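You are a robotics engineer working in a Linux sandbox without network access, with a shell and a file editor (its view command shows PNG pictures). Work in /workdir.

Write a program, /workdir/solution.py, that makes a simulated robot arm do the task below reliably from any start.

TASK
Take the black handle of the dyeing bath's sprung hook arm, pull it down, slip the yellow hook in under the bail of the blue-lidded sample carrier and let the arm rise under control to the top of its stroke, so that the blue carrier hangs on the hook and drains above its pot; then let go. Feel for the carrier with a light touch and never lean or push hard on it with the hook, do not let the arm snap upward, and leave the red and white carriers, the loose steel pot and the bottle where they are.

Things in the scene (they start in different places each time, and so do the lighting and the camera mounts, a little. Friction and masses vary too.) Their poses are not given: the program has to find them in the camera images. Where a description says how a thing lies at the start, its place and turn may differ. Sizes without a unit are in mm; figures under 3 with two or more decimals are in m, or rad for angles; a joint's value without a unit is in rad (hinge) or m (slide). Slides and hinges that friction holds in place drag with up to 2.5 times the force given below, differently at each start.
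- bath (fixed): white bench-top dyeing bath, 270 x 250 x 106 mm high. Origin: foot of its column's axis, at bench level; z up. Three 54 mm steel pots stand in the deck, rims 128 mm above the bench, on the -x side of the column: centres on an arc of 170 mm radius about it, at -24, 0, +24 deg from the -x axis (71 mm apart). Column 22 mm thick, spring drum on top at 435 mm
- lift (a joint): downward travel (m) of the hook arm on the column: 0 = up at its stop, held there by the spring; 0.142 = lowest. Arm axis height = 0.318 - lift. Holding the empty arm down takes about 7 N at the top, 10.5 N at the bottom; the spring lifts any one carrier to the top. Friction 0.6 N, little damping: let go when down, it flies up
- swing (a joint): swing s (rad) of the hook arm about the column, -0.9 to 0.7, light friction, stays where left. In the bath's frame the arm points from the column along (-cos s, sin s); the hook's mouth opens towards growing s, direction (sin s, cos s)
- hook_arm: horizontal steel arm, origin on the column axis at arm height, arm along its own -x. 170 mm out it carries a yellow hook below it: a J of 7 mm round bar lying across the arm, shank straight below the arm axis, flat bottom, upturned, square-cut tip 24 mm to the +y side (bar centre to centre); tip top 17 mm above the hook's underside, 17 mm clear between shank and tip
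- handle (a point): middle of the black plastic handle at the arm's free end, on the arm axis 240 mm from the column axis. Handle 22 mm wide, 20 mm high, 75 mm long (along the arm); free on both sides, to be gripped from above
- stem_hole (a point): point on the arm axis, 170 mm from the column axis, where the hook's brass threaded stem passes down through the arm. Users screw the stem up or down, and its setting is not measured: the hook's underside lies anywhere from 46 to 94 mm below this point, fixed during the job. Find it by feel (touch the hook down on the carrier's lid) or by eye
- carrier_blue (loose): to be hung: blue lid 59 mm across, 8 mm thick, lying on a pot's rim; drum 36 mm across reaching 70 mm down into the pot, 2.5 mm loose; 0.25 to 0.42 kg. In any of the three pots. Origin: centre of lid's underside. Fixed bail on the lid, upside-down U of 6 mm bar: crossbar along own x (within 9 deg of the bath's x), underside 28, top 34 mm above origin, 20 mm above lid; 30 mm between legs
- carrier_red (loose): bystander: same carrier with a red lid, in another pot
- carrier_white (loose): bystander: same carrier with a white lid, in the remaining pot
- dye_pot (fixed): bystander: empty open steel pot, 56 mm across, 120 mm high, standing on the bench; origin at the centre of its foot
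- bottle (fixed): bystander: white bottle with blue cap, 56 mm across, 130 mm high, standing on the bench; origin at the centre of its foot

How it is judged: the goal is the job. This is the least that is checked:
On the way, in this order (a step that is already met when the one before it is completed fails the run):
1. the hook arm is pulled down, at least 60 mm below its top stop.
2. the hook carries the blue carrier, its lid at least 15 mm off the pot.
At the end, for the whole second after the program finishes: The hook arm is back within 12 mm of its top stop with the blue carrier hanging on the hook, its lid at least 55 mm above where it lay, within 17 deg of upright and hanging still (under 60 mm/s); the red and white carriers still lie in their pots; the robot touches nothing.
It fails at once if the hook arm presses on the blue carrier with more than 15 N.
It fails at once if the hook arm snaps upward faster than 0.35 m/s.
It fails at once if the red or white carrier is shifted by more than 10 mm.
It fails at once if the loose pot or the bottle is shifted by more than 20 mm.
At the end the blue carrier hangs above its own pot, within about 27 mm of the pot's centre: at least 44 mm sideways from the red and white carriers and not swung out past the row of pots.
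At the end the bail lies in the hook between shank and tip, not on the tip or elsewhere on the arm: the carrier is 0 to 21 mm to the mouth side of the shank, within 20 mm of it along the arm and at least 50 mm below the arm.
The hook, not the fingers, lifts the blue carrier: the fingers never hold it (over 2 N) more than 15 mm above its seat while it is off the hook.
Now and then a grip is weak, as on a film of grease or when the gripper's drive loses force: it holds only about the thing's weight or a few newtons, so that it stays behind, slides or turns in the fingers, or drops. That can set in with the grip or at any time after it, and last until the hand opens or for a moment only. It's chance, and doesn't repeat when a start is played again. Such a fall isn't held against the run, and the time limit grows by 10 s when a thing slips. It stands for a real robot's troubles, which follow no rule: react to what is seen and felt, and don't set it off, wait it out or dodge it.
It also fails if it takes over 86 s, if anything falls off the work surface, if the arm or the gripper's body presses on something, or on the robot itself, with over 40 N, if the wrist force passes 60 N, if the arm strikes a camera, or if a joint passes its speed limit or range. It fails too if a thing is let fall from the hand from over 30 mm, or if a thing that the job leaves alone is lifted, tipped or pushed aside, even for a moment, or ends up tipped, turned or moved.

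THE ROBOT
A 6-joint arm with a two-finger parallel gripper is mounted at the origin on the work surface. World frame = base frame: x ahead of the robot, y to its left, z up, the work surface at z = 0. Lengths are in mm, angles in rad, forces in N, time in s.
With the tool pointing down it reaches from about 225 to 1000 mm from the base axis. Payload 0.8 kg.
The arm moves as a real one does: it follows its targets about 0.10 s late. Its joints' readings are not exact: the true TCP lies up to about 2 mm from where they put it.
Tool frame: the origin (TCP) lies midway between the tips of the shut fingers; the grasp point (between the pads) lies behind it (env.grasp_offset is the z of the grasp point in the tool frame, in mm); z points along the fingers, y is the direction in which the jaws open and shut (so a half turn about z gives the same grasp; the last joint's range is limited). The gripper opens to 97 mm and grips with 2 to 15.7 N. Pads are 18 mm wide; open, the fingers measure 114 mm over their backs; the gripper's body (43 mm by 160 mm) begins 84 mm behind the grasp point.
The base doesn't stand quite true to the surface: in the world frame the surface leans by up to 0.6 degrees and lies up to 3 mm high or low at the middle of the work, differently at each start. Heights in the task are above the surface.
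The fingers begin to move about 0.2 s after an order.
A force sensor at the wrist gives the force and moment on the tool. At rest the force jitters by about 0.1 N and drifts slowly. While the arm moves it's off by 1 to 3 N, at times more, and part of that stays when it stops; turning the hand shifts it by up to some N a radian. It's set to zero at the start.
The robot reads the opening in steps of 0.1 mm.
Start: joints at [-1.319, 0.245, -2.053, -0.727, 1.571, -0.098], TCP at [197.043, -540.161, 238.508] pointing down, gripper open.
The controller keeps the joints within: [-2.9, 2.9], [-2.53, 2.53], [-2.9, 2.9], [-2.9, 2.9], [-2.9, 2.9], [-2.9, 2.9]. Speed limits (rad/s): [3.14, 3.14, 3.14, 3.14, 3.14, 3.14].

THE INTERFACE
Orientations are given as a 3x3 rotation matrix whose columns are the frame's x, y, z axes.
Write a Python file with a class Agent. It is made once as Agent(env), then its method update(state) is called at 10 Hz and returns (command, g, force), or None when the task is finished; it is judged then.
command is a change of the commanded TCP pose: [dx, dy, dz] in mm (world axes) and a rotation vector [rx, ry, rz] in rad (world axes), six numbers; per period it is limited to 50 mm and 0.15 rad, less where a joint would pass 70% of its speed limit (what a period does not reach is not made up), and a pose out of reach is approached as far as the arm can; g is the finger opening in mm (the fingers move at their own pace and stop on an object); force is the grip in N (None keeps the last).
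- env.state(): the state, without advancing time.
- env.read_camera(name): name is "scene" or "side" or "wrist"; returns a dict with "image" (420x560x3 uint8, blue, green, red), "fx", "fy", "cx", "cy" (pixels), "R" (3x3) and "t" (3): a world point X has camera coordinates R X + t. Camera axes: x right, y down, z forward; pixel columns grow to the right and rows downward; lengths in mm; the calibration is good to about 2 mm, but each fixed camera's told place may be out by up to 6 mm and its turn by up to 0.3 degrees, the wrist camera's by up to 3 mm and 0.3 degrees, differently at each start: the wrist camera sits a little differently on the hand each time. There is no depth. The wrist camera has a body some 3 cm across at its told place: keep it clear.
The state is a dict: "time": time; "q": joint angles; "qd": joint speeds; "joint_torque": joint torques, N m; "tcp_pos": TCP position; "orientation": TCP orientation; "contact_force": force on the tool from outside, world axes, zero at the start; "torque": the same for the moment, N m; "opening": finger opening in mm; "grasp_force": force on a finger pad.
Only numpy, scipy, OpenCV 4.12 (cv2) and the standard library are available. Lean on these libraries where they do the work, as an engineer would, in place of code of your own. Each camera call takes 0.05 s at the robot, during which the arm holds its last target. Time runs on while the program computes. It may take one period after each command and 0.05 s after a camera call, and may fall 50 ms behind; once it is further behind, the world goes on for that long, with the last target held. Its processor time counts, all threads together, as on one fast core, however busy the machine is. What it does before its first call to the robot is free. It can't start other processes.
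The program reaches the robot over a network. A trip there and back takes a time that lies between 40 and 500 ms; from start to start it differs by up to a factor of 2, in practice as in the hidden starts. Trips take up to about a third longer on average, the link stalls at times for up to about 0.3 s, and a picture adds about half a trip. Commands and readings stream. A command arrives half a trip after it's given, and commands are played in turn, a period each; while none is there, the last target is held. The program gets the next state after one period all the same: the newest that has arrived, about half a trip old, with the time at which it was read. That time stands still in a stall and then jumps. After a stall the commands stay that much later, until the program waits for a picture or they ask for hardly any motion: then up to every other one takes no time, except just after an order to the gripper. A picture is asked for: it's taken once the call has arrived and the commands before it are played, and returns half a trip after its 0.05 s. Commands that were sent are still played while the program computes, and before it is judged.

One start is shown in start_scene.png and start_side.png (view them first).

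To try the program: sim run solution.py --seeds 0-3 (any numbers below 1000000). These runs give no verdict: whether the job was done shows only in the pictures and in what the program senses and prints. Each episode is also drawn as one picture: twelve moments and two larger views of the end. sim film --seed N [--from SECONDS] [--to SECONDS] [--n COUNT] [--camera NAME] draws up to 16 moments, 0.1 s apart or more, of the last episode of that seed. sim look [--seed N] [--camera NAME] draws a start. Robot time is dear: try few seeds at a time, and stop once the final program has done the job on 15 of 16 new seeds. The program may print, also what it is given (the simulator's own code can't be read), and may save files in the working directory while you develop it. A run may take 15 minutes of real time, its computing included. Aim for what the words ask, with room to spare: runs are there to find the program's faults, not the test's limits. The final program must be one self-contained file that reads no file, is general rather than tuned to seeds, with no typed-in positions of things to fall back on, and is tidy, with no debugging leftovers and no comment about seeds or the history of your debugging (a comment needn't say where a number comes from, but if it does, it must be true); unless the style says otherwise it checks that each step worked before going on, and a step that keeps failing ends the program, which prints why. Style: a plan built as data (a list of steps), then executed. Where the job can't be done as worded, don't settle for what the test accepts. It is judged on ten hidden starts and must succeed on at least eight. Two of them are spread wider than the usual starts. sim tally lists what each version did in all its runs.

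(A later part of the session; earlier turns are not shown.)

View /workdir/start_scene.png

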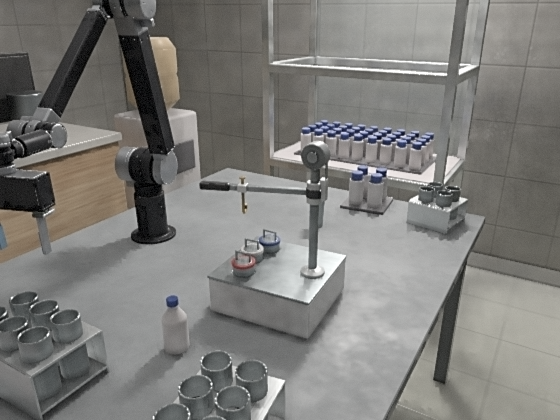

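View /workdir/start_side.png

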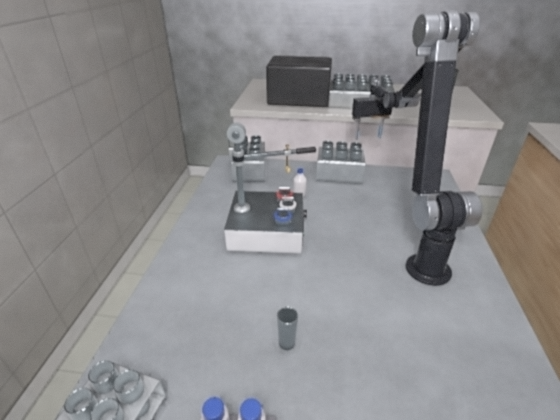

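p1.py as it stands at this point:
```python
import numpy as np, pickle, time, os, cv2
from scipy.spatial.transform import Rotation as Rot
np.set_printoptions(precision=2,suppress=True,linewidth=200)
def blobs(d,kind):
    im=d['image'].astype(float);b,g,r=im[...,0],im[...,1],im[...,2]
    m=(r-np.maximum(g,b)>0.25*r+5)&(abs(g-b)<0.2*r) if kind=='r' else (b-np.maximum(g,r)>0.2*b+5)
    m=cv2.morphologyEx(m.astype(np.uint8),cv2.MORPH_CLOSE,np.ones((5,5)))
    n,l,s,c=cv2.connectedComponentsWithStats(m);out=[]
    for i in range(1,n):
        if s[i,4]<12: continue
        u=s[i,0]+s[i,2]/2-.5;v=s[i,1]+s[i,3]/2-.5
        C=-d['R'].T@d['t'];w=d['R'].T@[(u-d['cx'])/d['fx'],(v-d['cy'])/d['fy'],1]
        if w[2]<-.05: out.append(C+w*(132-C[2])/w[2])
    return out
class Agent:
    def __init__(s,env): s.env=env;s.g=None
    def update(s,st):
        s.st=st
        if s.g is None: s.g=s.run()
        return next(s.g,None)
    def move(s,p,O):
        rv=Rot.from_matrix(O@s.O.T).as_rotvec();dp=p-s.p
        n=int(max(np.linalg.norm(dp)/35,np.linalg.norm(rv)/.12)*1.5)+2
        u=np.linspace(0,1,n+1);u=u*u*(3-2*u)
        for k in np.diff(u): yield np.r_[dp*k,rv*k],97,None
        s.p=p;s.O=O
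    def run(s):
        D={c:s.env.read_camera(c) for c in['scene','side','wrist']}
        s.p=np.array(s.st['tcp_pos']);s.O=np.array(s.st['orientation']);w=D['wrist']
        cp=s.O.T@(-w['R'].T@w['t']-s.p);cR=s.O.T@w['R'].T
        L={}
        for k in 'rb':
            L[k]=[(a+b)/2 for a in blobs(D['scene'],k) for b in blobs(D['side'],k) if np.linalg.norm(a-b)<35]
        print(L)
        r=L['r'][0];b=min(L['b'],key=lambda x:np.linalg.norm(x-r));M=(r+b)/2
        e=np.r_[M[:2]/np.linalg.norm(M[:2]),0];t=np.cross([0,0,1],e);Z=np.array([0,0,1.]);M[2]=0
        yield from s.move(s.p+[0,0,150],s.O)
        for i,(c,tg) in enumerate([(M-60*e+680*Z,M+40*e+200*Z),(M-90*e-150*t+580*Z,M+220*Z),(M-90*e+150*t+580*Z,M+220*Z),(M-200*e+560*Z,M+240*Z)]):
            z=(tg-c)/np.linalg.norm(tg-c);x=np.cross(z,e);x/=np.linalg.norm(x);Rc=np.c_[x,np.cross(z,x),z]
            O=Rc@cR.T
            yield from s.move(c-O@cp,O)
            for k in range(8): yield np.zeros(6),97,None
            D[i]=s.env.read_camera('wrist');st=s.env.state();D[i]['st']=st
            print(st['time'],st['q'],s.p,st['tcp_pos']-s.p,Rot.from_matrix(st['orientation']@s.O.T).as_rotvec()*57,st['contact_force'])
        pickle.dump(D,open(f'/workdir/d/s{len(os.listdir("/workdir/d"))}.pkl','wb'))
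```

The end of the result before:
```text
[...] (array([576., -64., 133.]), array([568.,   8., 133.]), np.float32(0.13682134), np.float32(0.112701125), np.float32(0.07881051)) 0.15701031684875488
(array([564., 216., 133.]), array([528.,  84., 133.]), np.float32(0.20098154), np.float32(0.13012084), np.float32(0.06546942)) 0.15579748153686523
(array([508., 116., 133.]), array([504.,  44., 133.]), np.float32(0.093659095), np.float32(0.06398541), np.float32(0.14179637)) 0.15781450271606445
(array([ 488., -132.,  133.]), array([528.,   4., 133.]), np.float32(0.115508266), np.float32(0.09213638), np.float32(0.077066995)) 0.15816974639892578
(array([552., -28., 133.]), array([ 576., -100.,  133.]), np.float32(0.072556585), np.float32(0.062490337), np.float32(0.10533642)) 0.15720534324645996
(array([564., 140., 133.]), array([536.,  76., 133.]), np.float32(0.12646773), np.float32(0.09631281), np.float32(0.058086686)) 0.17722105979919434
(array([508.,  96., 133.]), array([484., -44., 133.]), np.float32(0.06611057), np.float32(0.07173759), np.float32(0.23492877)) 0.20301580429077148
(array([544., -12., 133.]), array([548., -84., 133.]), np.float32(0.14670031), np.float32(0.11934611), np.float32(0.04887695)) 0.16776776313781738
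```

```bash
cd /workdir; python3 - <<'E'
s=open('p1.py').read()
a=s.index("        L={}");b=s.index("        e=np.r_")
s=s[:a]+"        r,b=coarse([D['scene'],D['side']])[:2];M=(r+b)/2\n"+s[b:]
s=open('v.py').read()+s
s=s.replace("[(M-60*e+680*Z,M+40*e+200*Z),(M-90*e-150*t+580*Z,M+220*Z),(M-90*e+150*t+580*Z,M+220*Z),(M-200*e+560*Z,M+240*Z)]","[(M-120*e+680*Z,M-20*e+200*Z),(M-120*e-150*t+600*Z,M+220*Z-30*e),(M-120*e+150*t+600*Z,M+220*Z-30*e),(M-260*e+540*Z,M+220*Z)]")
open('p1.py','w').write(s)
E
sim run p1.py --seeds 7-9; python3 -c "
import cv2,numpy as np,pickle
D=[pickle.load(open(f'd/s{i}.pkl','rb')) for i in (12,13,14)]
cv2.imwrite('m.png',np.vstack([np.hstack([d[i]['image'] for i in range(4)]) for d in D]))"
```

View /workdir/m.png

```text
seed 7: ran (12.22 s)
  peaks (forces smoothed over 0.04 s; joint_speed as a share of its limit): {'wrist_N': 1.17, 'joint_speed': 0.51}
  printed:
    5.2667 [-0.06 -0.49 -2.18 -0.6   1.62 -0.1 ] [407.99  43.45 510.28] [ 0.12 -0.57  0.76] [-0.   -0.11 -0.01] [-4.31  1.46  0.02]
    6.8667 [-0.53 -0.43 -2.26 -0.53  2.13 -0.4 ] [414.36 -45.67 450.7 ] [ 0.25 -0.57  0.68] [ 0.   -0.09 -0.05] [-4.38  0.81  0.87]
    8.9667 [ 0.41 -0.33 -2.3  -0.78  1.08  0.16] [405.67 129.53 433.69] [ 0.09 -0.51  0.72] [-0.01 -0.11  0.04] [-4.35  1.81 -1.97]
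    10.85 [-0.15 -0.41 -2.81 -1.79  1.73 -0.12] [345.42  40.34 391.51] [ 0.13 -0.5   1.  ] [-0.   -0.14 -0.01] [-5.03  1.8  -1.3 ]
seed 8: ran (12.74 s)
  peaks (forces smoothed over 0.04 s; joint_speed as a share of its limit): {'wrist_N': 1.24, 'joint_speed': 0.51}
  printed:
    5.5 [ 0.04 -0.52 -2.19 -0.59  1.62 -0.1 ] [388.78  84.94 510.26] [ 0.13 -0.62  0.74] [ 0.01 -0.11 -0.02] [7.1  0.52 1.48]
    7.1417 [-0.44 -0.46 -2.27 -0.5   2.13 -0.43] [404.65  -2.98 450.69] [ 0.26 -0.58  0.68] [ 0.01 -0.09 -0.05] [ 7.14 -0.32 -0.75]
    9.275 [ 0.53 -0.36 -2.31 -0.76  1.08  0.18] [377.26 170.27 433.67] [ 0.08 -0.51  0.71] [ 0.01 -0.11  0.04] [6.75 2.68 3.19]
    11.3917 [-0.06 -0.46 -2.83 -1.74  1.74 -0.12] [326.91  75.16 391.49] [ 0.25 -0.55  0.58] [ 0.01 -0.08 -0.02] [5.04 0.41 2.  ]
seed 9: ran (11.99 s, 0.05 s of it while the program computed)
  peaks (forces smoothed over 0.04 s; joint_speed as a share of its limit): {'wrist_N': 1.19, 'joint_speed': 0.53}
  printed:
    5.0417 [-0.21 -0.38 -2.13 -0.66  1.61 -0.09] [452.34 -28.   510.29] [ 0.11 -0.51  0.75] [-0.02 -0.11 -0.  ] [-1.85  3.45  0.86]
    6.625 [-0.63 -0.32 -2.22 -0.63  2.11 -0.33] [ 444.2  -116.98  450.72] [ 0.25 -0.59  0.66] [-0.01 -0.09 -0.05] [-1.86  2.78  1.57]
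    8.7417 [ 0.21 -0.23 -2.24 -0.84  1.1   0.12] [463.98  57.33 433.69] [ 0.09 -0.48  0.72] [-0.02 -0.1   0.04] [-1.94  4.17 -0.65]
    10.65 [-0.27 -0.24 -2.75 -1.89  1.7  -0.09] [390.09 -20.93 391.52] [ 0.15 -0.53  0.9 ] [-0.02 -0.13 -0.02] [-2.45  3.59  0.97]
seed 7 drawn, picture: /workdir/pics/film_17_7.png
seed 8 drawn, picture: /workdir/pics/film_17_8.png
seed 9 drawn, picture: /workdir/pics/film_17_9.png
3 run
```

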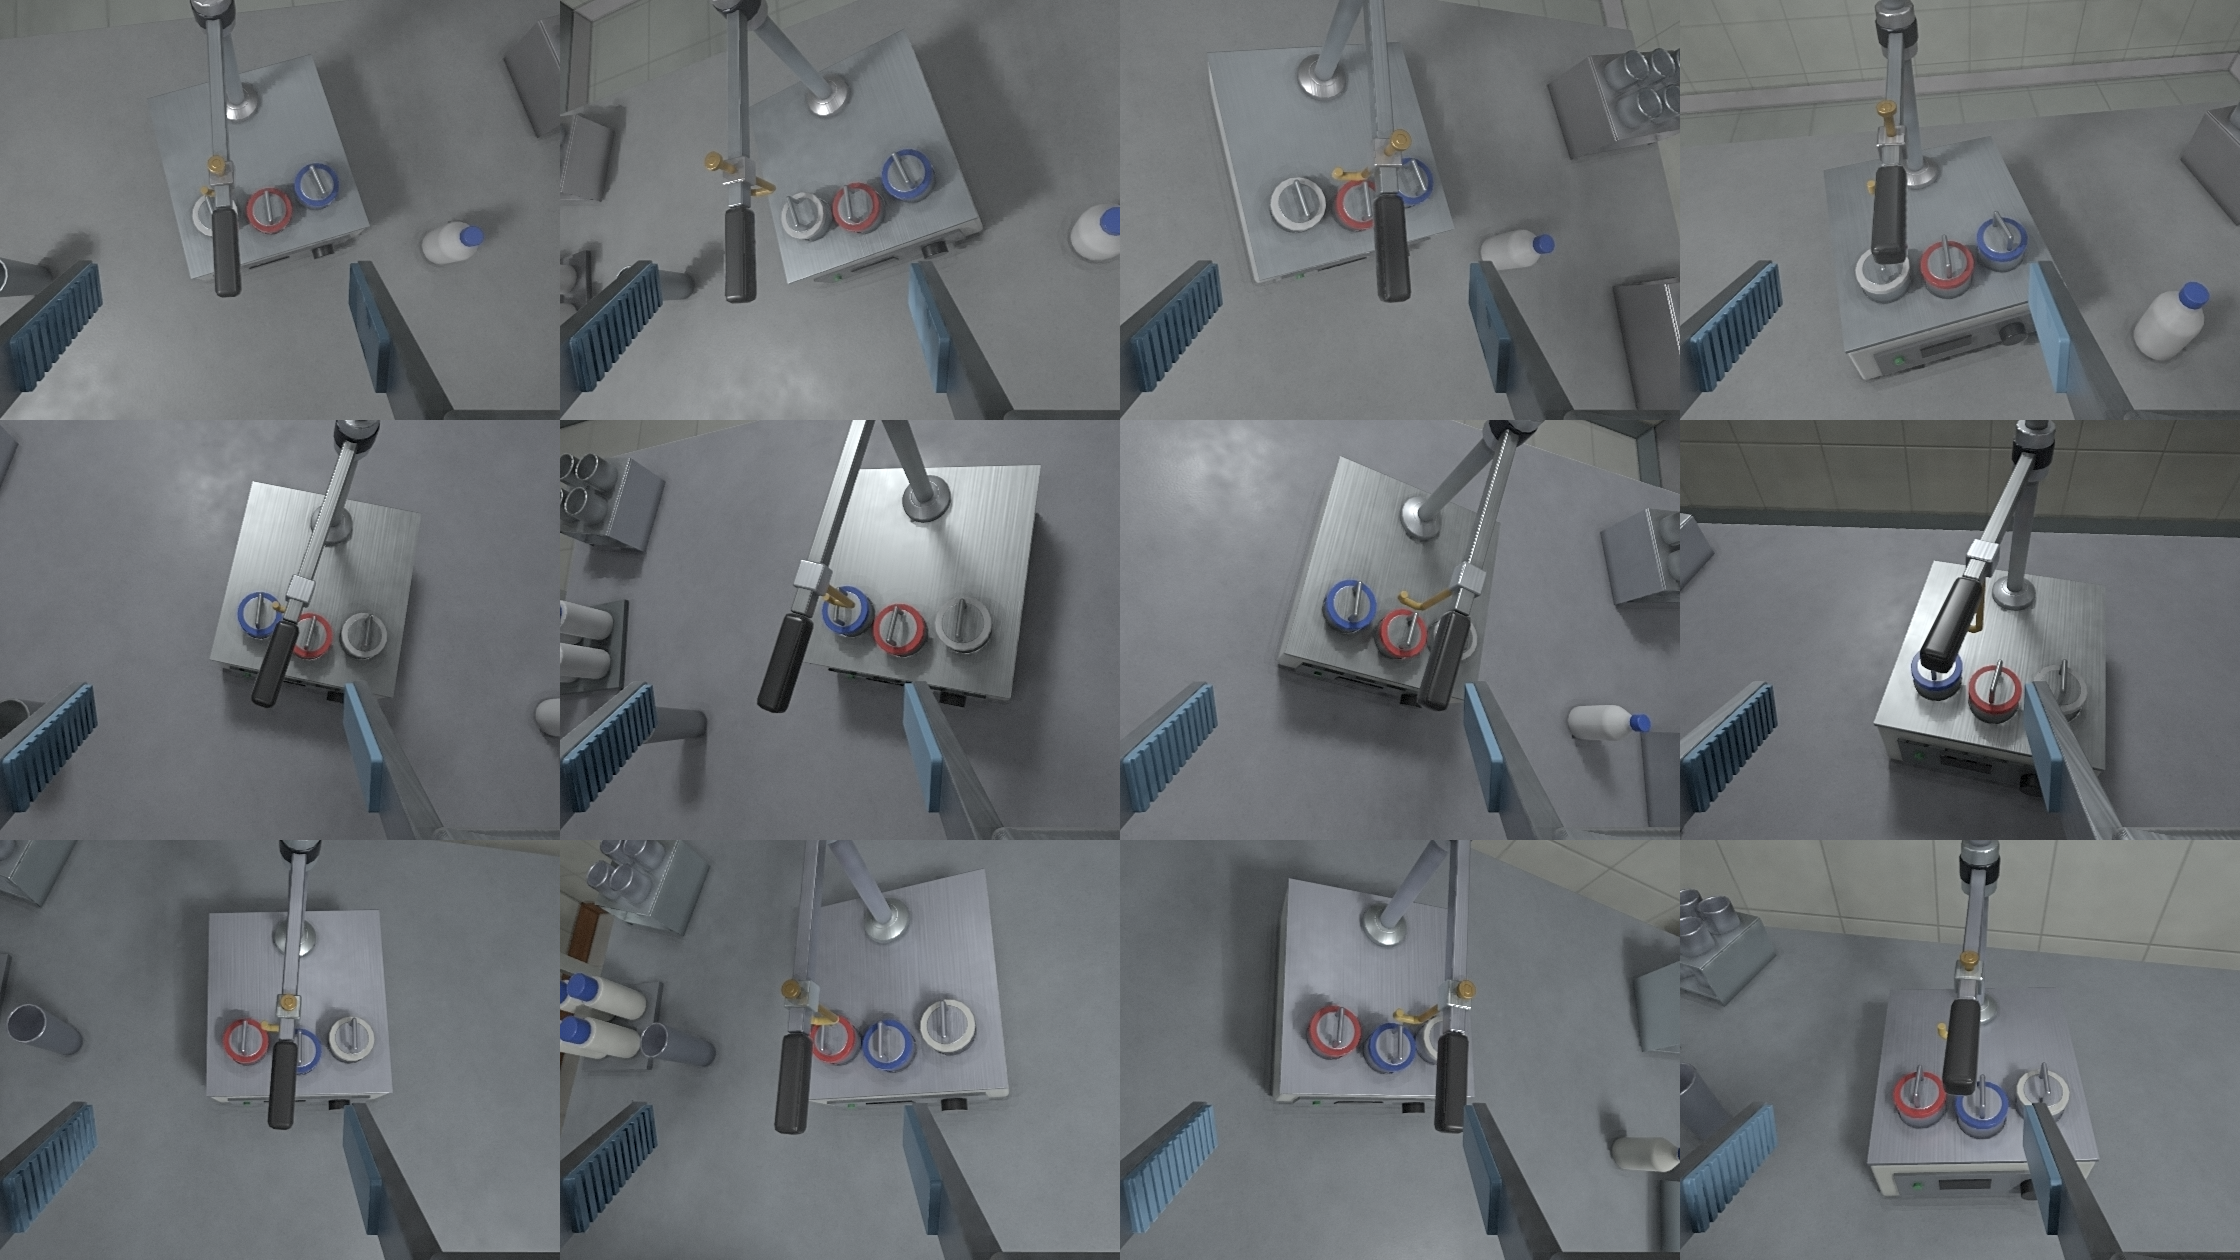

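```bash
cd /workdir; python3 -c "
import cv2,numpy as np,pickle
D=[pickle.load(open(f'd/s{i}.pkl','rb')) for i in (12,13,14)]
f=lambda i:cv2.resize(i,None,fx=4,fy=4,interpolation=cv2.INTER_CUBIC)
cv2.imwrite('m.png',np.hstack([f(D[1][2]['image'][0:310,190:420]),f(D[0][1]['image'][0:310,130:390])]))"
```

View /workdir/m.png

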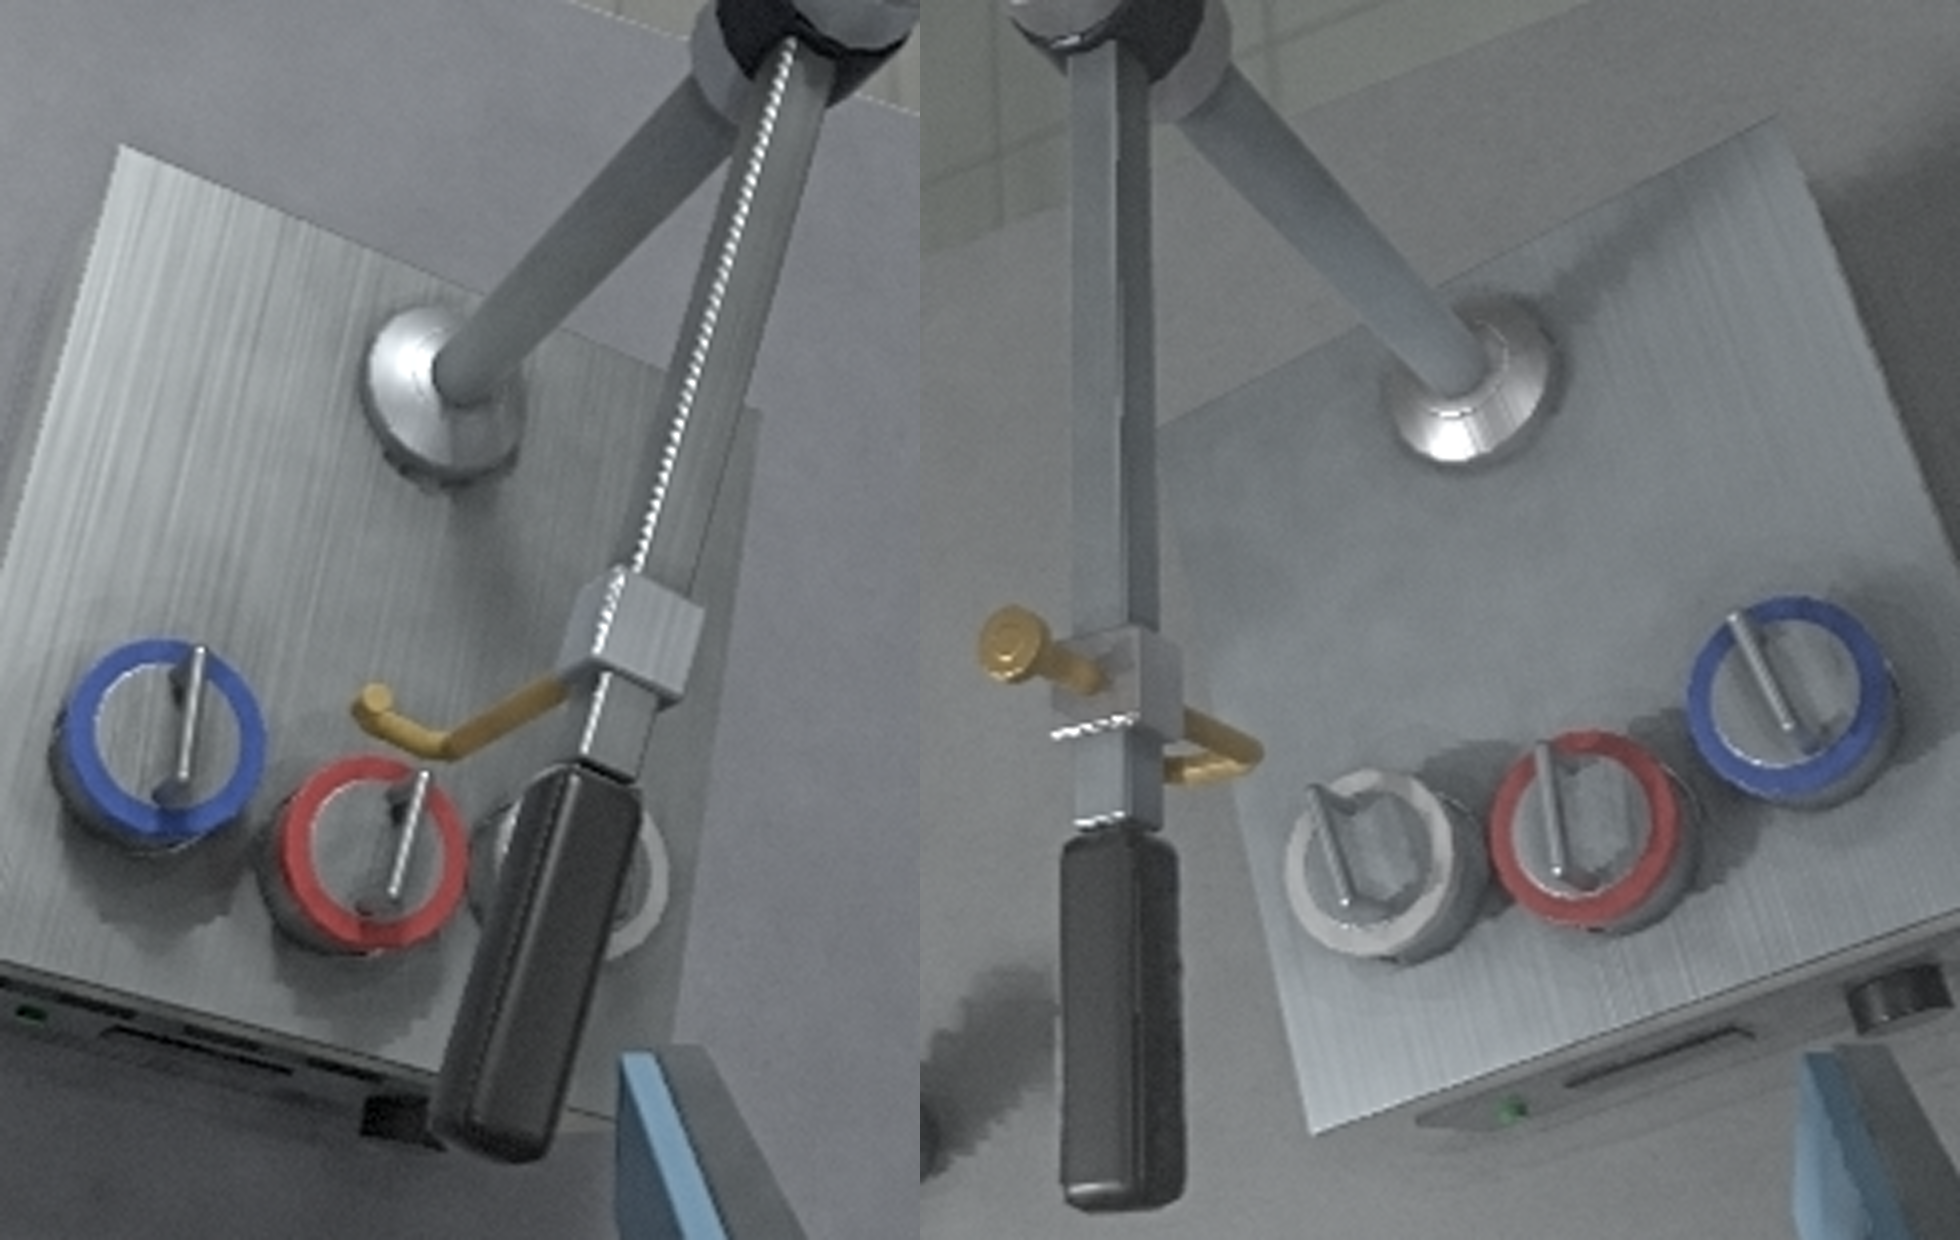

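```bash
cd /workdir; cat > solution.py <<'E'
"""Hang the blue sample carrier on the dyeing bath's sprung hook arm.

The fixed cameras find the red and blue lids; a silhouette model of arm, hook
and lids is then fitted to wrist pictures. The last millimetres of the hook's
height are found by touching the blue lid. PLAN, at the end, lists the steps.
Units: mm, rad, N, s.
"""
from collections import deque, namedtuple
from itertools import product

import cv2
import numpy as np
from scipy.optimize import least_squares
from scipy.spatial.transform import Rotation

PERIOD = 0.1
UP = np.array([0.0, 0.0, 1.0])

# The bath.
ARM_HEIGHT = 318.0
HANDLE_RADIUS = 240.0
HANDLE_WIDTH = 22.0
HOOK_RADIUS = 170.0
LID_TOP = 136.0
BAIL_TOP = 162.0
SWING_RANGE = 1.6

# The shank's distance from the blue lid's centre, along the hook's arc.
BESIDE_BAIL = 39.0
UNDER_BAIL = 11.0

WIDE, CLEAR = 97.0, 50.0
LIGHT_GRIP, FIRM_GRIP = 3.0, 15.7


class Fault(Exception):
    """A step did not work."""


# ------------------------------------------------------------------ geometry

def turn(angle):
    c, s = np.cos(angle), np.sin(angle)
    return np.array([[c, -s, 0.0], [s, c, 0.0], [0.0, 0.0, 1.0]])


def unit(v):
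    return v / np.linalg.norm(v)


def wrap(angle):
    return (angle + np.pi) % (2 * np.pi) - np.pi


def box(centre, size):
    return np.array(centre) + np.array(list(product((-0.5, 0.5), repeat=3))) * size


def rounded(points, radius):
    ball = [(np.cos(a) * np.cos(e), np.sin(a) * np.cos(e), np.sin(e))
            for a in np.arange(16) * np.pi / 8 for e in np.linspace(-np.pi / 2, np.pi / 2, 9)]
    return (np.array(points, float)[:, None] + radius * np.array(ball)).reshape(-1, 3)


def post(x, y, radius, low, high):
    return np.array([(x + radius * np.cos(a), y + radius * np.sin(a), z)
                     for a in np.arange(48) * np.pi / 24 for z in (low, high)])


# A convex body: its frame, its points in that frame, and the picture channel in
# which it stands out (None if it only hides other bodies).
Body = namedtuple("Body", "frame points channel")
BODIES = {
    "handle": Body("arm", rounded(box((-HANDLE_RADIUS, 0, 0), (67, 14, 12)), 4.0), "dark"),
    "bar": Body("arm", box((-101, 0, 0), (202, 16, 16)), None),
    "block": Body("arm", box((-HOOK_RADIUS, 0, 0), (24, 24, 26)), None),
    "shank": Body("hook", post(0, 0, 3.5, 8, 44), "yellow"),
    "bottom": Body("hook", rounded([(0, 5, 3.5), (0, 19, 3.5), (0, 0, 8), (0, 24, 8)], 3.5), "yellow"),
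    "tip": Body("hook", post(0, 24, 3.5, 8, 17), "yellow"),
    "blue": Body("blue", post(0, 0, 29.5, -8, 0), "blue"),
    "red": Body("red", post(0, 0, 29.5, -8, 0), "red"),
}
HOOK = ("shank", "bottom", "tip")


class Model(dict):
    """Where things are.

    x, y, z: the column's foot. angle: heading from handle to column; the hook's
    mouth opens towards falling angle. lift: the arm's travel. drop: the hook's
    underside below the arm axis. blue_*, red_*: middle of the lid's top, z from
    its seat. cam_*: error in the wrist camera's told place, in camera axes.
    """

    def frame(self, name):
        if name in ("blue", "red"):
            height = self["z"] + LID_TOP + self[name + "_z"]
            return np.eye(3), np.array([self[name + "_x"], self[name + "_y"], height])
        axes = turn(self["angle"])
        origin = np.array([self["x"], self["y"], self["z"] + ARM_HEIGHT - self["lift"]])
        if name == "hook":
            origin = origin - HOOK_RADIUS * axes[:, 0] - self["drop"] * UP
        return axes, origin

    def place(self, frame, points):
        axes, origin = self.frame(frame)
        return np.asarray(points, float) @ axes.T + origin

    def pixels(self, view, frame, points):
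        return view.project(self.place(frame, points), self.camera_error())

    def camera_error(self):
        return np.array([self["cam_x"], self["cam_y"], self["cam_z"]])

    def handle(self):
        return self.place("arm", (-HANDLE_RADIUS, 0, 0))

    def pot_distance(self, lid):
        return np.hypot(self[lid + "_x"] - self["x"], self[lid + "_y"] - self["y"])

    def swing_to(self, distance):
        """The change of angle that puts the shank this far short of the blue lid's centre."""
        heading = np.arctan2(self["y"] - self["blue_y"], self["x"] - self["blue_x"])
        return wrap(heading + distance / HOOK_RADIUS - self["angle"])

    def hook_gap(self):
        """Height of the hook's underside above the blue lid."""
        return self.frame("hook")[1][2] - self.frame("blue")[1][2]


# -------------------------------------------------------------------- vision

class View:
    """A calibrated picture, split into channels for the things looked for."""

    def __init__(self, shot):
        self.R, self.t = np.array(shot["R"]), np.array(shot["t"])
        self.focal = np.array([shot["fx"], shot["fy"]])
        self.centre = np.array([shot["cx"], shot["cy"]])
        self.position = -self.R.T @ self.t
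        self.fingers = []
        image = shot["image"].astype(np.float32)
        grey_level = np.median(image[::6, ::6].reshape(-1, 3), axis=0) + 1
        b, g, r = cv2.split(image * (grey_level.mean() / grey_level))
        level = (b + g + r) / 3 + 20
        self.size = np.array(level.shape[::-1])
        self.channels = {
            "red": np.clip((r - g - np.maximum(g - b, 0)) / level, 0, 0.8),
            "blue": np.clip((b - np.maximum(r, g)) / level, 0, 0.8),
            "yellow": np.clip((np.minimum(r, g) - b) / level, 0, 0.8),
            "dark": -np.log(level),
        }

    def project(self, points, camera_error=0.0):
        seen = points @ self.R.T + self.t - camera_error
        return seen[..., :2] / np.maximum(seen[..., 2:], 1.0) * self.focal + self.centre

    def sample(self, channel, pixels):
        border = cv2.BORDER_REPLICATE if channel == "dark" else cv2.BORDER_CONSTANT
        return cv2.remap(self.channels[channel], pixels.astype(np.float32), None,
                         cv2.INTER_LINEAR, borderMode=border)


def ring_kernel(inner, outer, cell):
    reach = int(outer / cell) + 1
    axis = np.arange(-reach, reach + 1) * cell
    radius = np.hypot(*np.meshgrid(axis, axis))
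    ring = ((radius >= inner) & (radius <= outer)).astype(np.float32)
    return ring / ring.sum()


def find_lids(views, low, high, cell):
    """The red and blue lids: coloured rings at lid height, one or two pots apart."""
    x, y = np.meshgrid(np.arange(low[0], high[0], cell), np.arange(low[1], high[1], cell))
    grid = np.stack([x, y, np.full_like(x, LID_TOP - 3)], axis=-1)
    ring, around = ring_kernel(19, 31, cell), ring_kernel(38, 48, cell)
    score = {"red": 1.0, "blue": 1.0}
    for view in views:
        pixels = view.project(grid)
        for colour in score:
            plan = view.sample(colour, pixels)
            match = cv2.filter2D(plan, -1, ring) - cv2.filter2D(plan, -1, around)
            score[colour] = score[colour] * (np.maximum(match, 0) + 0.005) ** (1 / len(views))
    neighbours = (ring_kernel(60, 150, cell) > 0).astype(np.uint8)
    red = (score["red"] * cv2.dilate(score["blue"], neighbours)).argmax()
    apart = np.hypot(x - x.flat[red], y - y.flat[red])
    blue = (score["blue"] * (apart > 58) * (apart < 152)).argmax()
    if min(score["red"].flat[red], score["blue"].flat[blue]) < 0.02:
        raise Fault("the red and blue lids are not to be seen")
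    return grid.reshape(-1, 3)[red], grid.reshape(-1, 3)[blue]


def model_from_lids(red, blue):
    """A first model, with the column behind the pots as seen from the robot."""
    middle, across = (red + blue) / 2, unit(np.cross(UP, red - blue))
    across *= np.sign(across @ middle)
    column = middle + across * np.sqrt(HOOK_RADIUS ** 2 - np.sum((red - middle) ** 2))
    return Model(x=column[0], y=column[1], z=0.0, angle=np.arctan2(across[1], across[0]),
                 lift=0.0, drop=70.0, blue_x=blue[0], blue_y=blue[1], blue_z=0.0,
                 red_x=red[0], red_y=red[1], red_z=0.0, cam_x=0.0, cam_y=0.0, cam_z=0.0)


def search(model, score, **trials):
    """Give the model the best of all combinations of trial values; return its score."""
    options = [dict(zip(trials, values)) for values in product(*trials.values())]
    scores = [score(Model(model, **option)) for option in options]
    model.update(options[int(np.argmax(scores))])
    return max(scores)


def handle_score(views):
    """How much darker the model's handle is than what lies beside it and past its ends."""
    along = np.linspace(-33, 33, 8) - HANDLE_RADIUS
    rows = [[(x, y, 0) for x in along] for y in (-7, 0, 7, -21, 21)]
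    rows.append([(x - HANDLE_RADIUS, y, 4) for x in (-48, 46) for y in (-6, -2, 2, 6)])

    def score(model):
        total = 0.0
        for view in views:
            dark = view.sample("dark", model.pixels(view, "arm", rows)).mean(axis=1)
            contrast = dark[:3].mean() - dark[3:]
            total += (contrast.mean() + contrast.min()) / 2
        return total / len(views)
    return score


def hook_score(views):
    """How much yellower the model's hook is than the air below it."""
    rows = [[(0, y, 3.5) for y in (5, 10, 15, 20)], [(0, y, z) for y in (0, 24) for z in (9, 14)],
            [(0, y, -7) for y in (-1, 2, 22, 25)]]

    def score(model):
        yellow = [view.sample("yellow", model.pixels(view, "hook", rows)).mean(axis=1) for view in views]
        return np.mean(yellow, axis=0) @ (0.6, 0.4, -0.5)
    return score


def find_edges(model, view, name, outlines, reach):
    """Pair points on a body's unhidden outline with the nearest strong edge in the picture."""
    body = BODIES[name]
    corners = model.pixels(view, body.frame, body.points)
    order = cv2.convexHull(corners.astype(np.float32), returnPoints=False).ravel()
    order = np.append(order, order[0])
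    sides = np.diff(corners[order], axis=0)
    lengths = np.linalg.norm(sides, axis=1) + 1e-9
    starts = np.append(0, np.cumsum(lengths))
    stations = np.linspace(0, starts[-1], 24 if name in HOOK else 90, endpoint=False) + 0.01
    points = np.stack([np.interp(stations, starts, c) for c in body.points[order].T], axis=1)
    normals = (sides[:, ::-1] * (1, -1) / lengths[:, None])[np.searchsorted(starts, stations) - 1]
    pixels = model.pixels(view, body.frame, points)

    if name == "handle":
        covers = ["bar"]
    else:
        covers = [n for n in ("handle", "bar", "block") + HOOK if n != name]
    keep = np.all((pixels > reach) & (pixels < view.size - reach), axis=1)
    for outline, margin in ([(outlines[n], 0.5 if n in HOOK else 3) for n in covers]
                            + [(finger, 8) for finger in view.fingers]):
        keep &= [cv2.pointPolygonTest(outline, p, True) < -margin for p in (pixels + normals).tolist()]

    offsets = np.arange(-reach - 1, reach + 1.01, 0.5)
    profile = view.sample(body.channel, pixels[:, None] + offsets[:, None] * normals[:, None])
    fall, offsets = profile[:, :-4] - profile[:, 4:], offsets[2:-2]
    best = (fall * (1 - 0.3 * (offsets / reach) ** 2)).argmax(axis=1)
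    strength = fall[np.arange(len(fall)), best]
    near = np.abs(offsets - offsets[best, None]) <= 1.5
    weights = np.maximum(fall - 0.5 * strength[:, None], 0) * near + 1e-9
    found = pixels + normals * (weights @ offsets / weights.sum(axis=1))[:, None]
    keep &= strength > 0.06
    return points[keep], normals[keep], found[keep]


def fit(model, views, names, spread):
    """Fit the named bodies' outlines, changing the values in spread (their standard deviations).

    Returns, for each body, the number of outline points that end up on an edge.
    """
    keys, scale = list(spread), np.array(list(spread.values()))
    prior = np.array([model[k] for k in keys])
    change = np.zeros(len(keys))

    def misses(trial):
        return [np.sum((trial.pixels(view, BODIES[name].frame, points) - found) * normals, axis=1)
                for view, name, points, normals, found in edges]

    def residuals(step):
        trial = Model(model, **dict(zip(keys, prior + step * scale)))
        miss = np.concatenate(misses(trial))
        softened = np.sign(miss) * np.sqrt(np.log1p((miss / 0.7) ** 2))
        on_arc = [(trial.pot_distance(lid) - HOOK_RADIUS) / 1.5 for lid in ("blue", "red") if lid in names]
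        return np.concatenate([0.4 * softened, step, on_arc])

    for reach in (12, 7, 4, 3):
        edges = []
        for view in views:
            outlines = {n: cv2.convexHull(model.pixels(view, b.frame, b.points).astype(np.float32))
                        for n, b in BODIES.items()}
            edges += [(view, n) + find_edges(model, view, n, outlines, reach) for n in names]
        change = least_squares(residuals, change, max_nfev=12, ftol=1e-3).x
        model.update(zip(keys, prior + change * scale))
    support = dict.fromkeys(names, 0)
    for edge, miss in zip(edges, misses(model)):
        support[edge[1]] += int(np.sum(np.abs(miss) < 1.5))
    return support

E
cat > t1.py <<'E'
from solution import *
import pickle,time,sys
def draw(m,shot,v,k=2):
    im=cv2.resize(shot['image'],None,fx=k,fy=k,interpolation=cv2.INTER_CUBIC)
    for n,b in BODIES.items():
        h=cv2.convexHull(m.pixels(v,b.frame,b.points).astype('f'))
        cv2.polylines(im,[(((h+.5)*k-.5)*16).astype(int)],True,(0,255,0) if b.channel else (255,0,255),1,cv2.LINE_AA,4)
    for h in v.fingers: cv2.polylines(im,[(h*k).astype(int)],True,(0,255,255),1)
    return im
if __name__=='__main__':
  out=[]
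  for i in (12,13,14):
    D=pickle.load(open(f'd/s{i}.pkl','rb'));t=time.time()
    r,b=find_lids([View(D['scene']),View(D['side'])],(200,-600),(1000,600),4.)
    V=[View(D[k]) for k in range(3)];M=(r+b)/2
    m=model_from_lids(*find_lids(V[:1],M-160,M+160,2.))
    print(search(m,handle_score(V[:1]),angle=m['angle']+np.arange(-1.4,1.4,.015)))
    print(fit(m,V[:1],['handle','blue','red'],dict(x=8,y=8,angle=.05,blue_x=4,blue_y=4,red_x=4,red_y=4,z=2)));print({k:round(float(v),2) for k,v in m.items()})
    sp=dict(x=5,y=5,z=3,angle=.03,blue_x=4,blue_y=4,red_x=4,red_y=4,cam_x=2,cam_y=2,cam_z=2,lift=1)
    print(fit(m,V,['handle','blue','red'],sp))
    print(search(m,hook_score(V[1:]),drop=np.arange(42,98.)),m['drop'])
    print(fit(m,V,['handle','blue','red',*HOOK],dict(sp,drop=3)));print({k:round(float(v),2) for k,v in m.items()},m.pot_distance('blue'),m.pot_distance('red'),time.time()-t)
    out.append(np.hstack([draw(m,D[k],V[k],3)[250:950,350:1100] for k in range(3)]))
  cv2.imwrite('m.png',np.vstack(out))
E
python3 t1.py
```

View /workdir/m.png

```text
0.45009297
{'handle': 56, 'blue': 90, 'red': 86}
{'x': 724.9, 'y': -22.02, 'z': -2.01, 'angle': -0.06, 'lift': 0.0, 'drop': 70.0, 'blue_x': 581.45, 'blue_y': -112.96, 'blue_z': 0.0, 'red_x': 555.44, 'red_y': -47.44, 'red_z': 0.0, 'cam_x': 0.0, 'cam_y': 0.0, 'cam_z': 0.0}
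{'handle': 154, 'blue': 217, 'red': 219}
0.17770138010382652 67.0
{'handle': 159, 'blue': 218, 'red': 219, 'shank': 2, 'bottom': 27, 'tip': 29}
{'x': 725.02, 'y': -16.48, 'z': 0.09, 'angle': -0.04, 'lift': -0.25, 'drop': 63.59, 'blue_x': 583.24, 'blue_y': -112.42, 'blue_z': 0.0, 'red_x': 556.35, 'red_y': -45.31, 'red_z': 0.0, 'cam_x': -1.31, 'cam_y': -1.38, 'cam_z': -8.75} 171.19109593389737 171.11702904908816 0.658015251159668
0.38515347
{'handle': 60, 'blue': 58, 'red': 55}
{'x': 677.84, 'y': -34.74, 'z': -1.87, 'angle': -0.26, 'lift': 0.0, 'drop': 70.0, 'blue_x': 532.6, 'blue_y': 54.47, 'blue_z': 0.0, 'red_x': 507.33, 'red_y': -11.72, 'red_z': 0.0, 'cam_x': 0.0, 'cam_y': 0.0, 'cam_z': 0.0}
{'handle': 137, 'blue': 216, 'red': 224}
0.25147522911429404 96.0
{'handle': 144, 'blue': 219, 'red': 225, 'shank': 26, 'bottom': 34, 'tip': 31}
{'x': 676.74, 'y': -37.65, 'z': 2.23, 'angle': -0.28, 'lift': 0.39, 'drop': 92.56, 'blue_x': 533.94, 'blue_y': 55.98, 'blue_z': 0.0, 'red_x': 508.01, 'red_y': -11.49, 'red_z': 0.0, 'cam_x': -0.66, 'cam_y': -1.47, 'cam_z': -8.63} 170.75921052495664 170.7446892869551 0.5952982902526855
0.73642683
{'handle': 72, 'blue': 41, 'red': 84}
{'x': 667.05, 'y': 86.33, 'z': -2.46, 'angle': 0.09, 'lift': 0.0, 'drop': 70.0, 'blue_x': 498.46, 'blue_y': 55.74, 'blue_z': 0.0, 'red_x': 501.05, 'red_y': 126.52, 'red_z': 0.0, 'cam_x': 0.0, 'cam_y': 0.0, 'cam_z': 0.0}
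{'handle': 156, 'blue': 212, 'red': 218}
0.23082771226763726 81.0
{'handle': 155, 'blue': 215, 'red': 218, 'shank': 18, 'bottom': 24, 'tip': 23}
{'x': 667.5, 'y': 86.97, 'z': 1.16, 'angle': 0.09, 'lift': -0.4, 'drop': 78.35, 'blue_x': 499.43, 'blue_y': 55.89, 'blue_z': 0.0, 'red_x': 501.83, 'red_y': 127.88, 'red_z': 0.0, 'cam_x': -0.24, 'cam_y': -1.66, 'cam_z': -10.43} 170.92078388704567 170.64514840039067 0.5777995586395264
```

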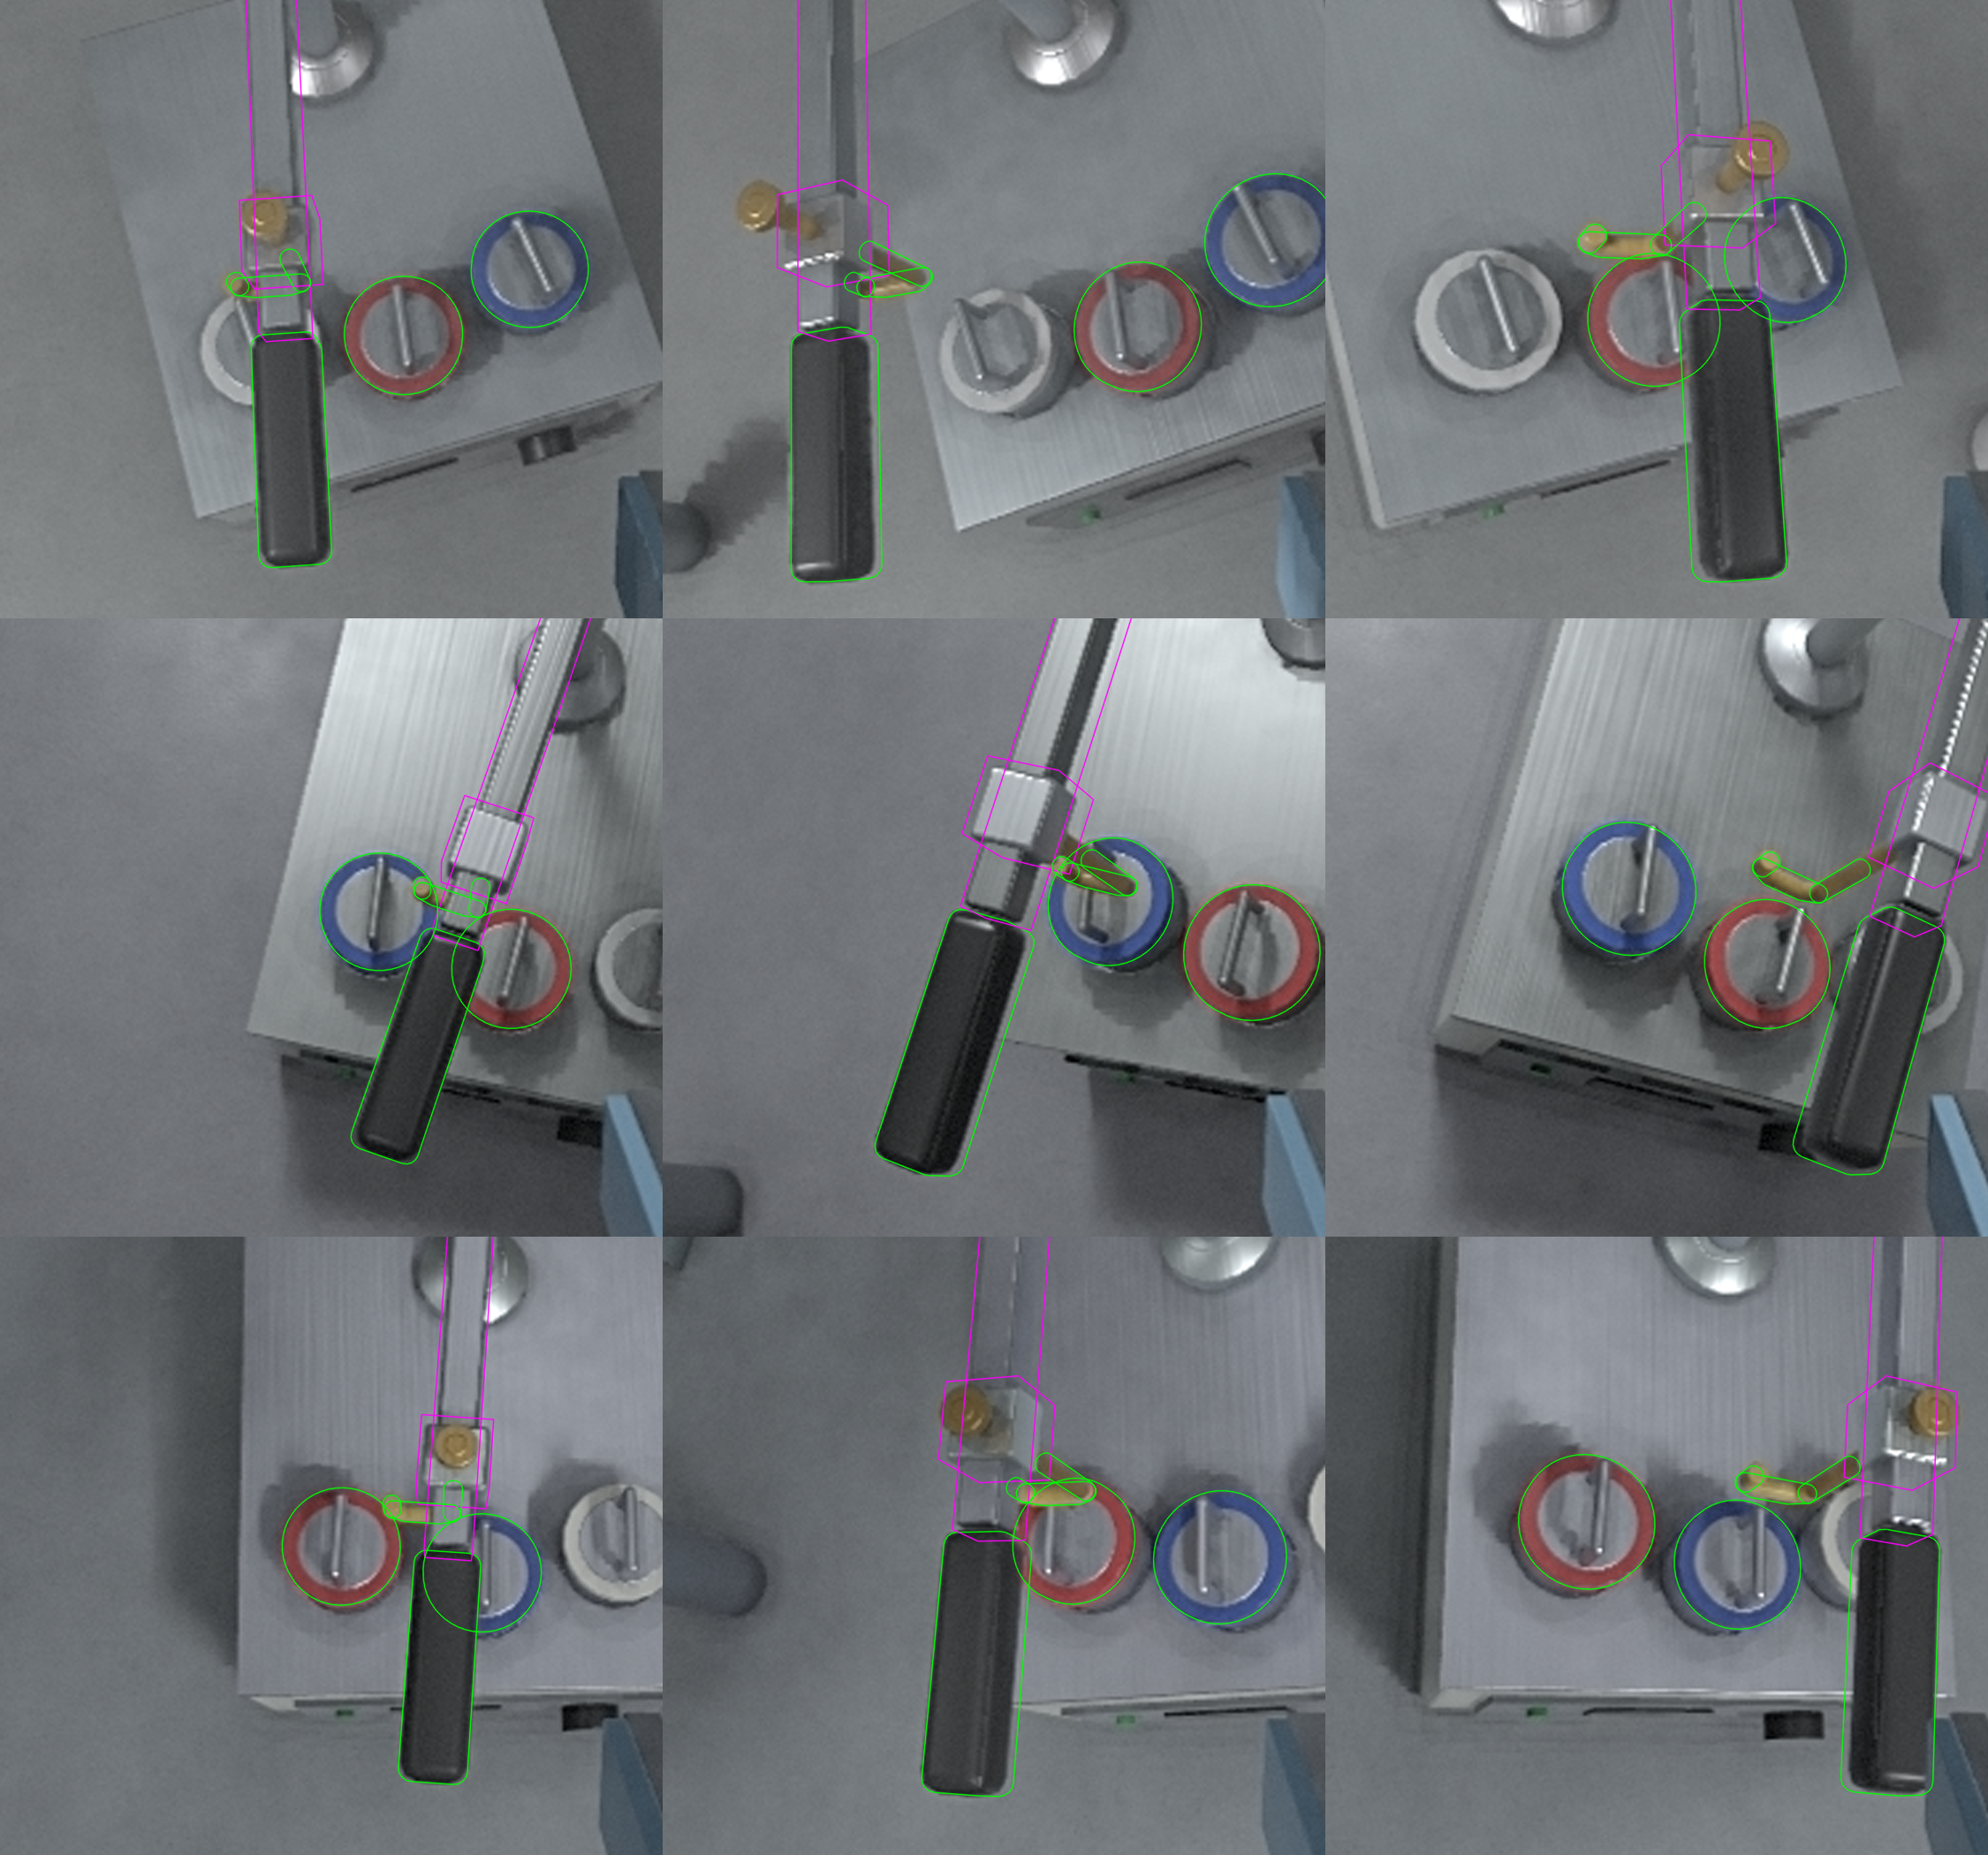

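```bash
cd /workdir; cat > t2.py <<'E'
from solution import *
import solution as S,pickle
for i in (12,13,14):
    D=pickle.load(open(f'd/s{i}.pkl','rb'))
    r,b=find_lids([View(D['scene']),View(D['side'])],(200,-600),(1000,600),4.)
    V=[View(D[k]) for k in range(4)];M=(r+b)/2
    m=model_from_lids(*find_lids(V[:1],M-160,M+160,2.))
    search(m,handle_score(V[:1]),angle=m['angle']+np.arange(-1.4,1.4,.015))
    fit(m,V[:1],['handle','blue','red'],dict(x=8,y=8,angle=.05,blue_x=4,blue_y=4,red_x=4,red_y=4,z=2))
    sp=dict(x=5,y=5,z=3,angle=.03,blue_x=4,blue_y=4,red_x=4,red_y=4,cam_x=2,cam_y=2,cam_z=2,lift=1)
    fit(m,V,['handle','blue','red'],sp)
    E=[]
    for v in V:
        o={n:cv2.convexHull(m.pixels(v,b.frame,b.points).astype('f')) for n,b in BODIES.items()}
        E+=[(v,n)+find_edges(m,v,n,o,3) for n in ['handle','blue','red']]
    keys=list(sp);x0=np.array([m[k] for k in keys]);x0[8:]=0;x0[2]=0;sc=np.array(list(sp.values()))
    def res(p):
        t=Model(m,**dict(zip(keys,x0+p[:12]*sc)));e=p[12:];R=[]
        for v,n,P,N,F in E:
            if n=='handle': P=(P+[240,0,0])*(1+e[:3]/[75,22,20])-[240,0,0]
            else: P=P*[1+e[3]/59,1+e[3]/59,1+e[4]/8]
            R.append(((t.pixels(v,BODIES[n].frame,P)-F)*N).sum(1))
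        R=np.concatenate(R);res.r=R;res.t=t
        return np.r_[R,p[:12]*.5,e*.1,(t.pot_distance('blue')-170)*.3,(t.pot_distance('red')-170)*.3]
    p=least_squares(res,np.zeros(17),loss='soft_l1',f_scale=.5).x;res(p);t=res.t
    print(p[12:].round(2),np.median(abs(res.r)),{k:round(float(v),1) for k,v in t.items()},t.pot_distance('blue'),np.hypot(t['blue_x']-t['red_x'],t['blue_y']-t['red_y']))
E
python3 t2.py
```

```text
[-3.44 -2.16 -3.44 -1.38 -3.23] 0.27013687481594373 {'x': 724.7, 'y': -12.7, 'z': 1.1, 'angle': -0.0, 'lift': 1.7, 'drop': 70.0, 'blue_x': 579.8, 'blue_y': -107.7, 'blue_z': 0.0, 'red_x': 553.6, 'red_y': -42.7, 'red_z': 0.0, 'cam_x': -4.2, 'cam_y': 1.0, 'cam_z': 5.4} 173.31126065763758 70.10300290605264
[-3.05 -2.06 -2.83 -0.79 -2.45] 0.22773363155625959 {'x': 675.7, 'y': -39.1, 'z': 2.5, 'angle': -0.3, 'lift': 0.5, 'drop': 70.0, 'blue_x': 531.4, 'blue_y': 54.9, 'blue_z': 0.0, 'red_x': 506.1, 'red_y': -11.1, 'red_z': 0.0, 'cam_x': -0.4, 'cam_y': 0.3, 'cam_z': -0.1} 172.1592396206232 70.66268502726105
[-2.52 -1.23 -5.15 -1.18 -1.7 ] 0.3016711548446165 {'x': 671.2, 'y': 88.0, 'z': 1.7, 'angle': 0.1, 'lift': 0.7, 'drop': 70.0, 'blue_x': 501.0, 'blue_y': 57.5, 'blue_z': 0.0, 'red_x': 503.3, 'red_y': 127.8, 'red_z': 0.0, 'cam_x': -1.2, 'cam_y': -3.7, 'cam_z': 1.1} 172.91672536392537 70.37732895907187
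```

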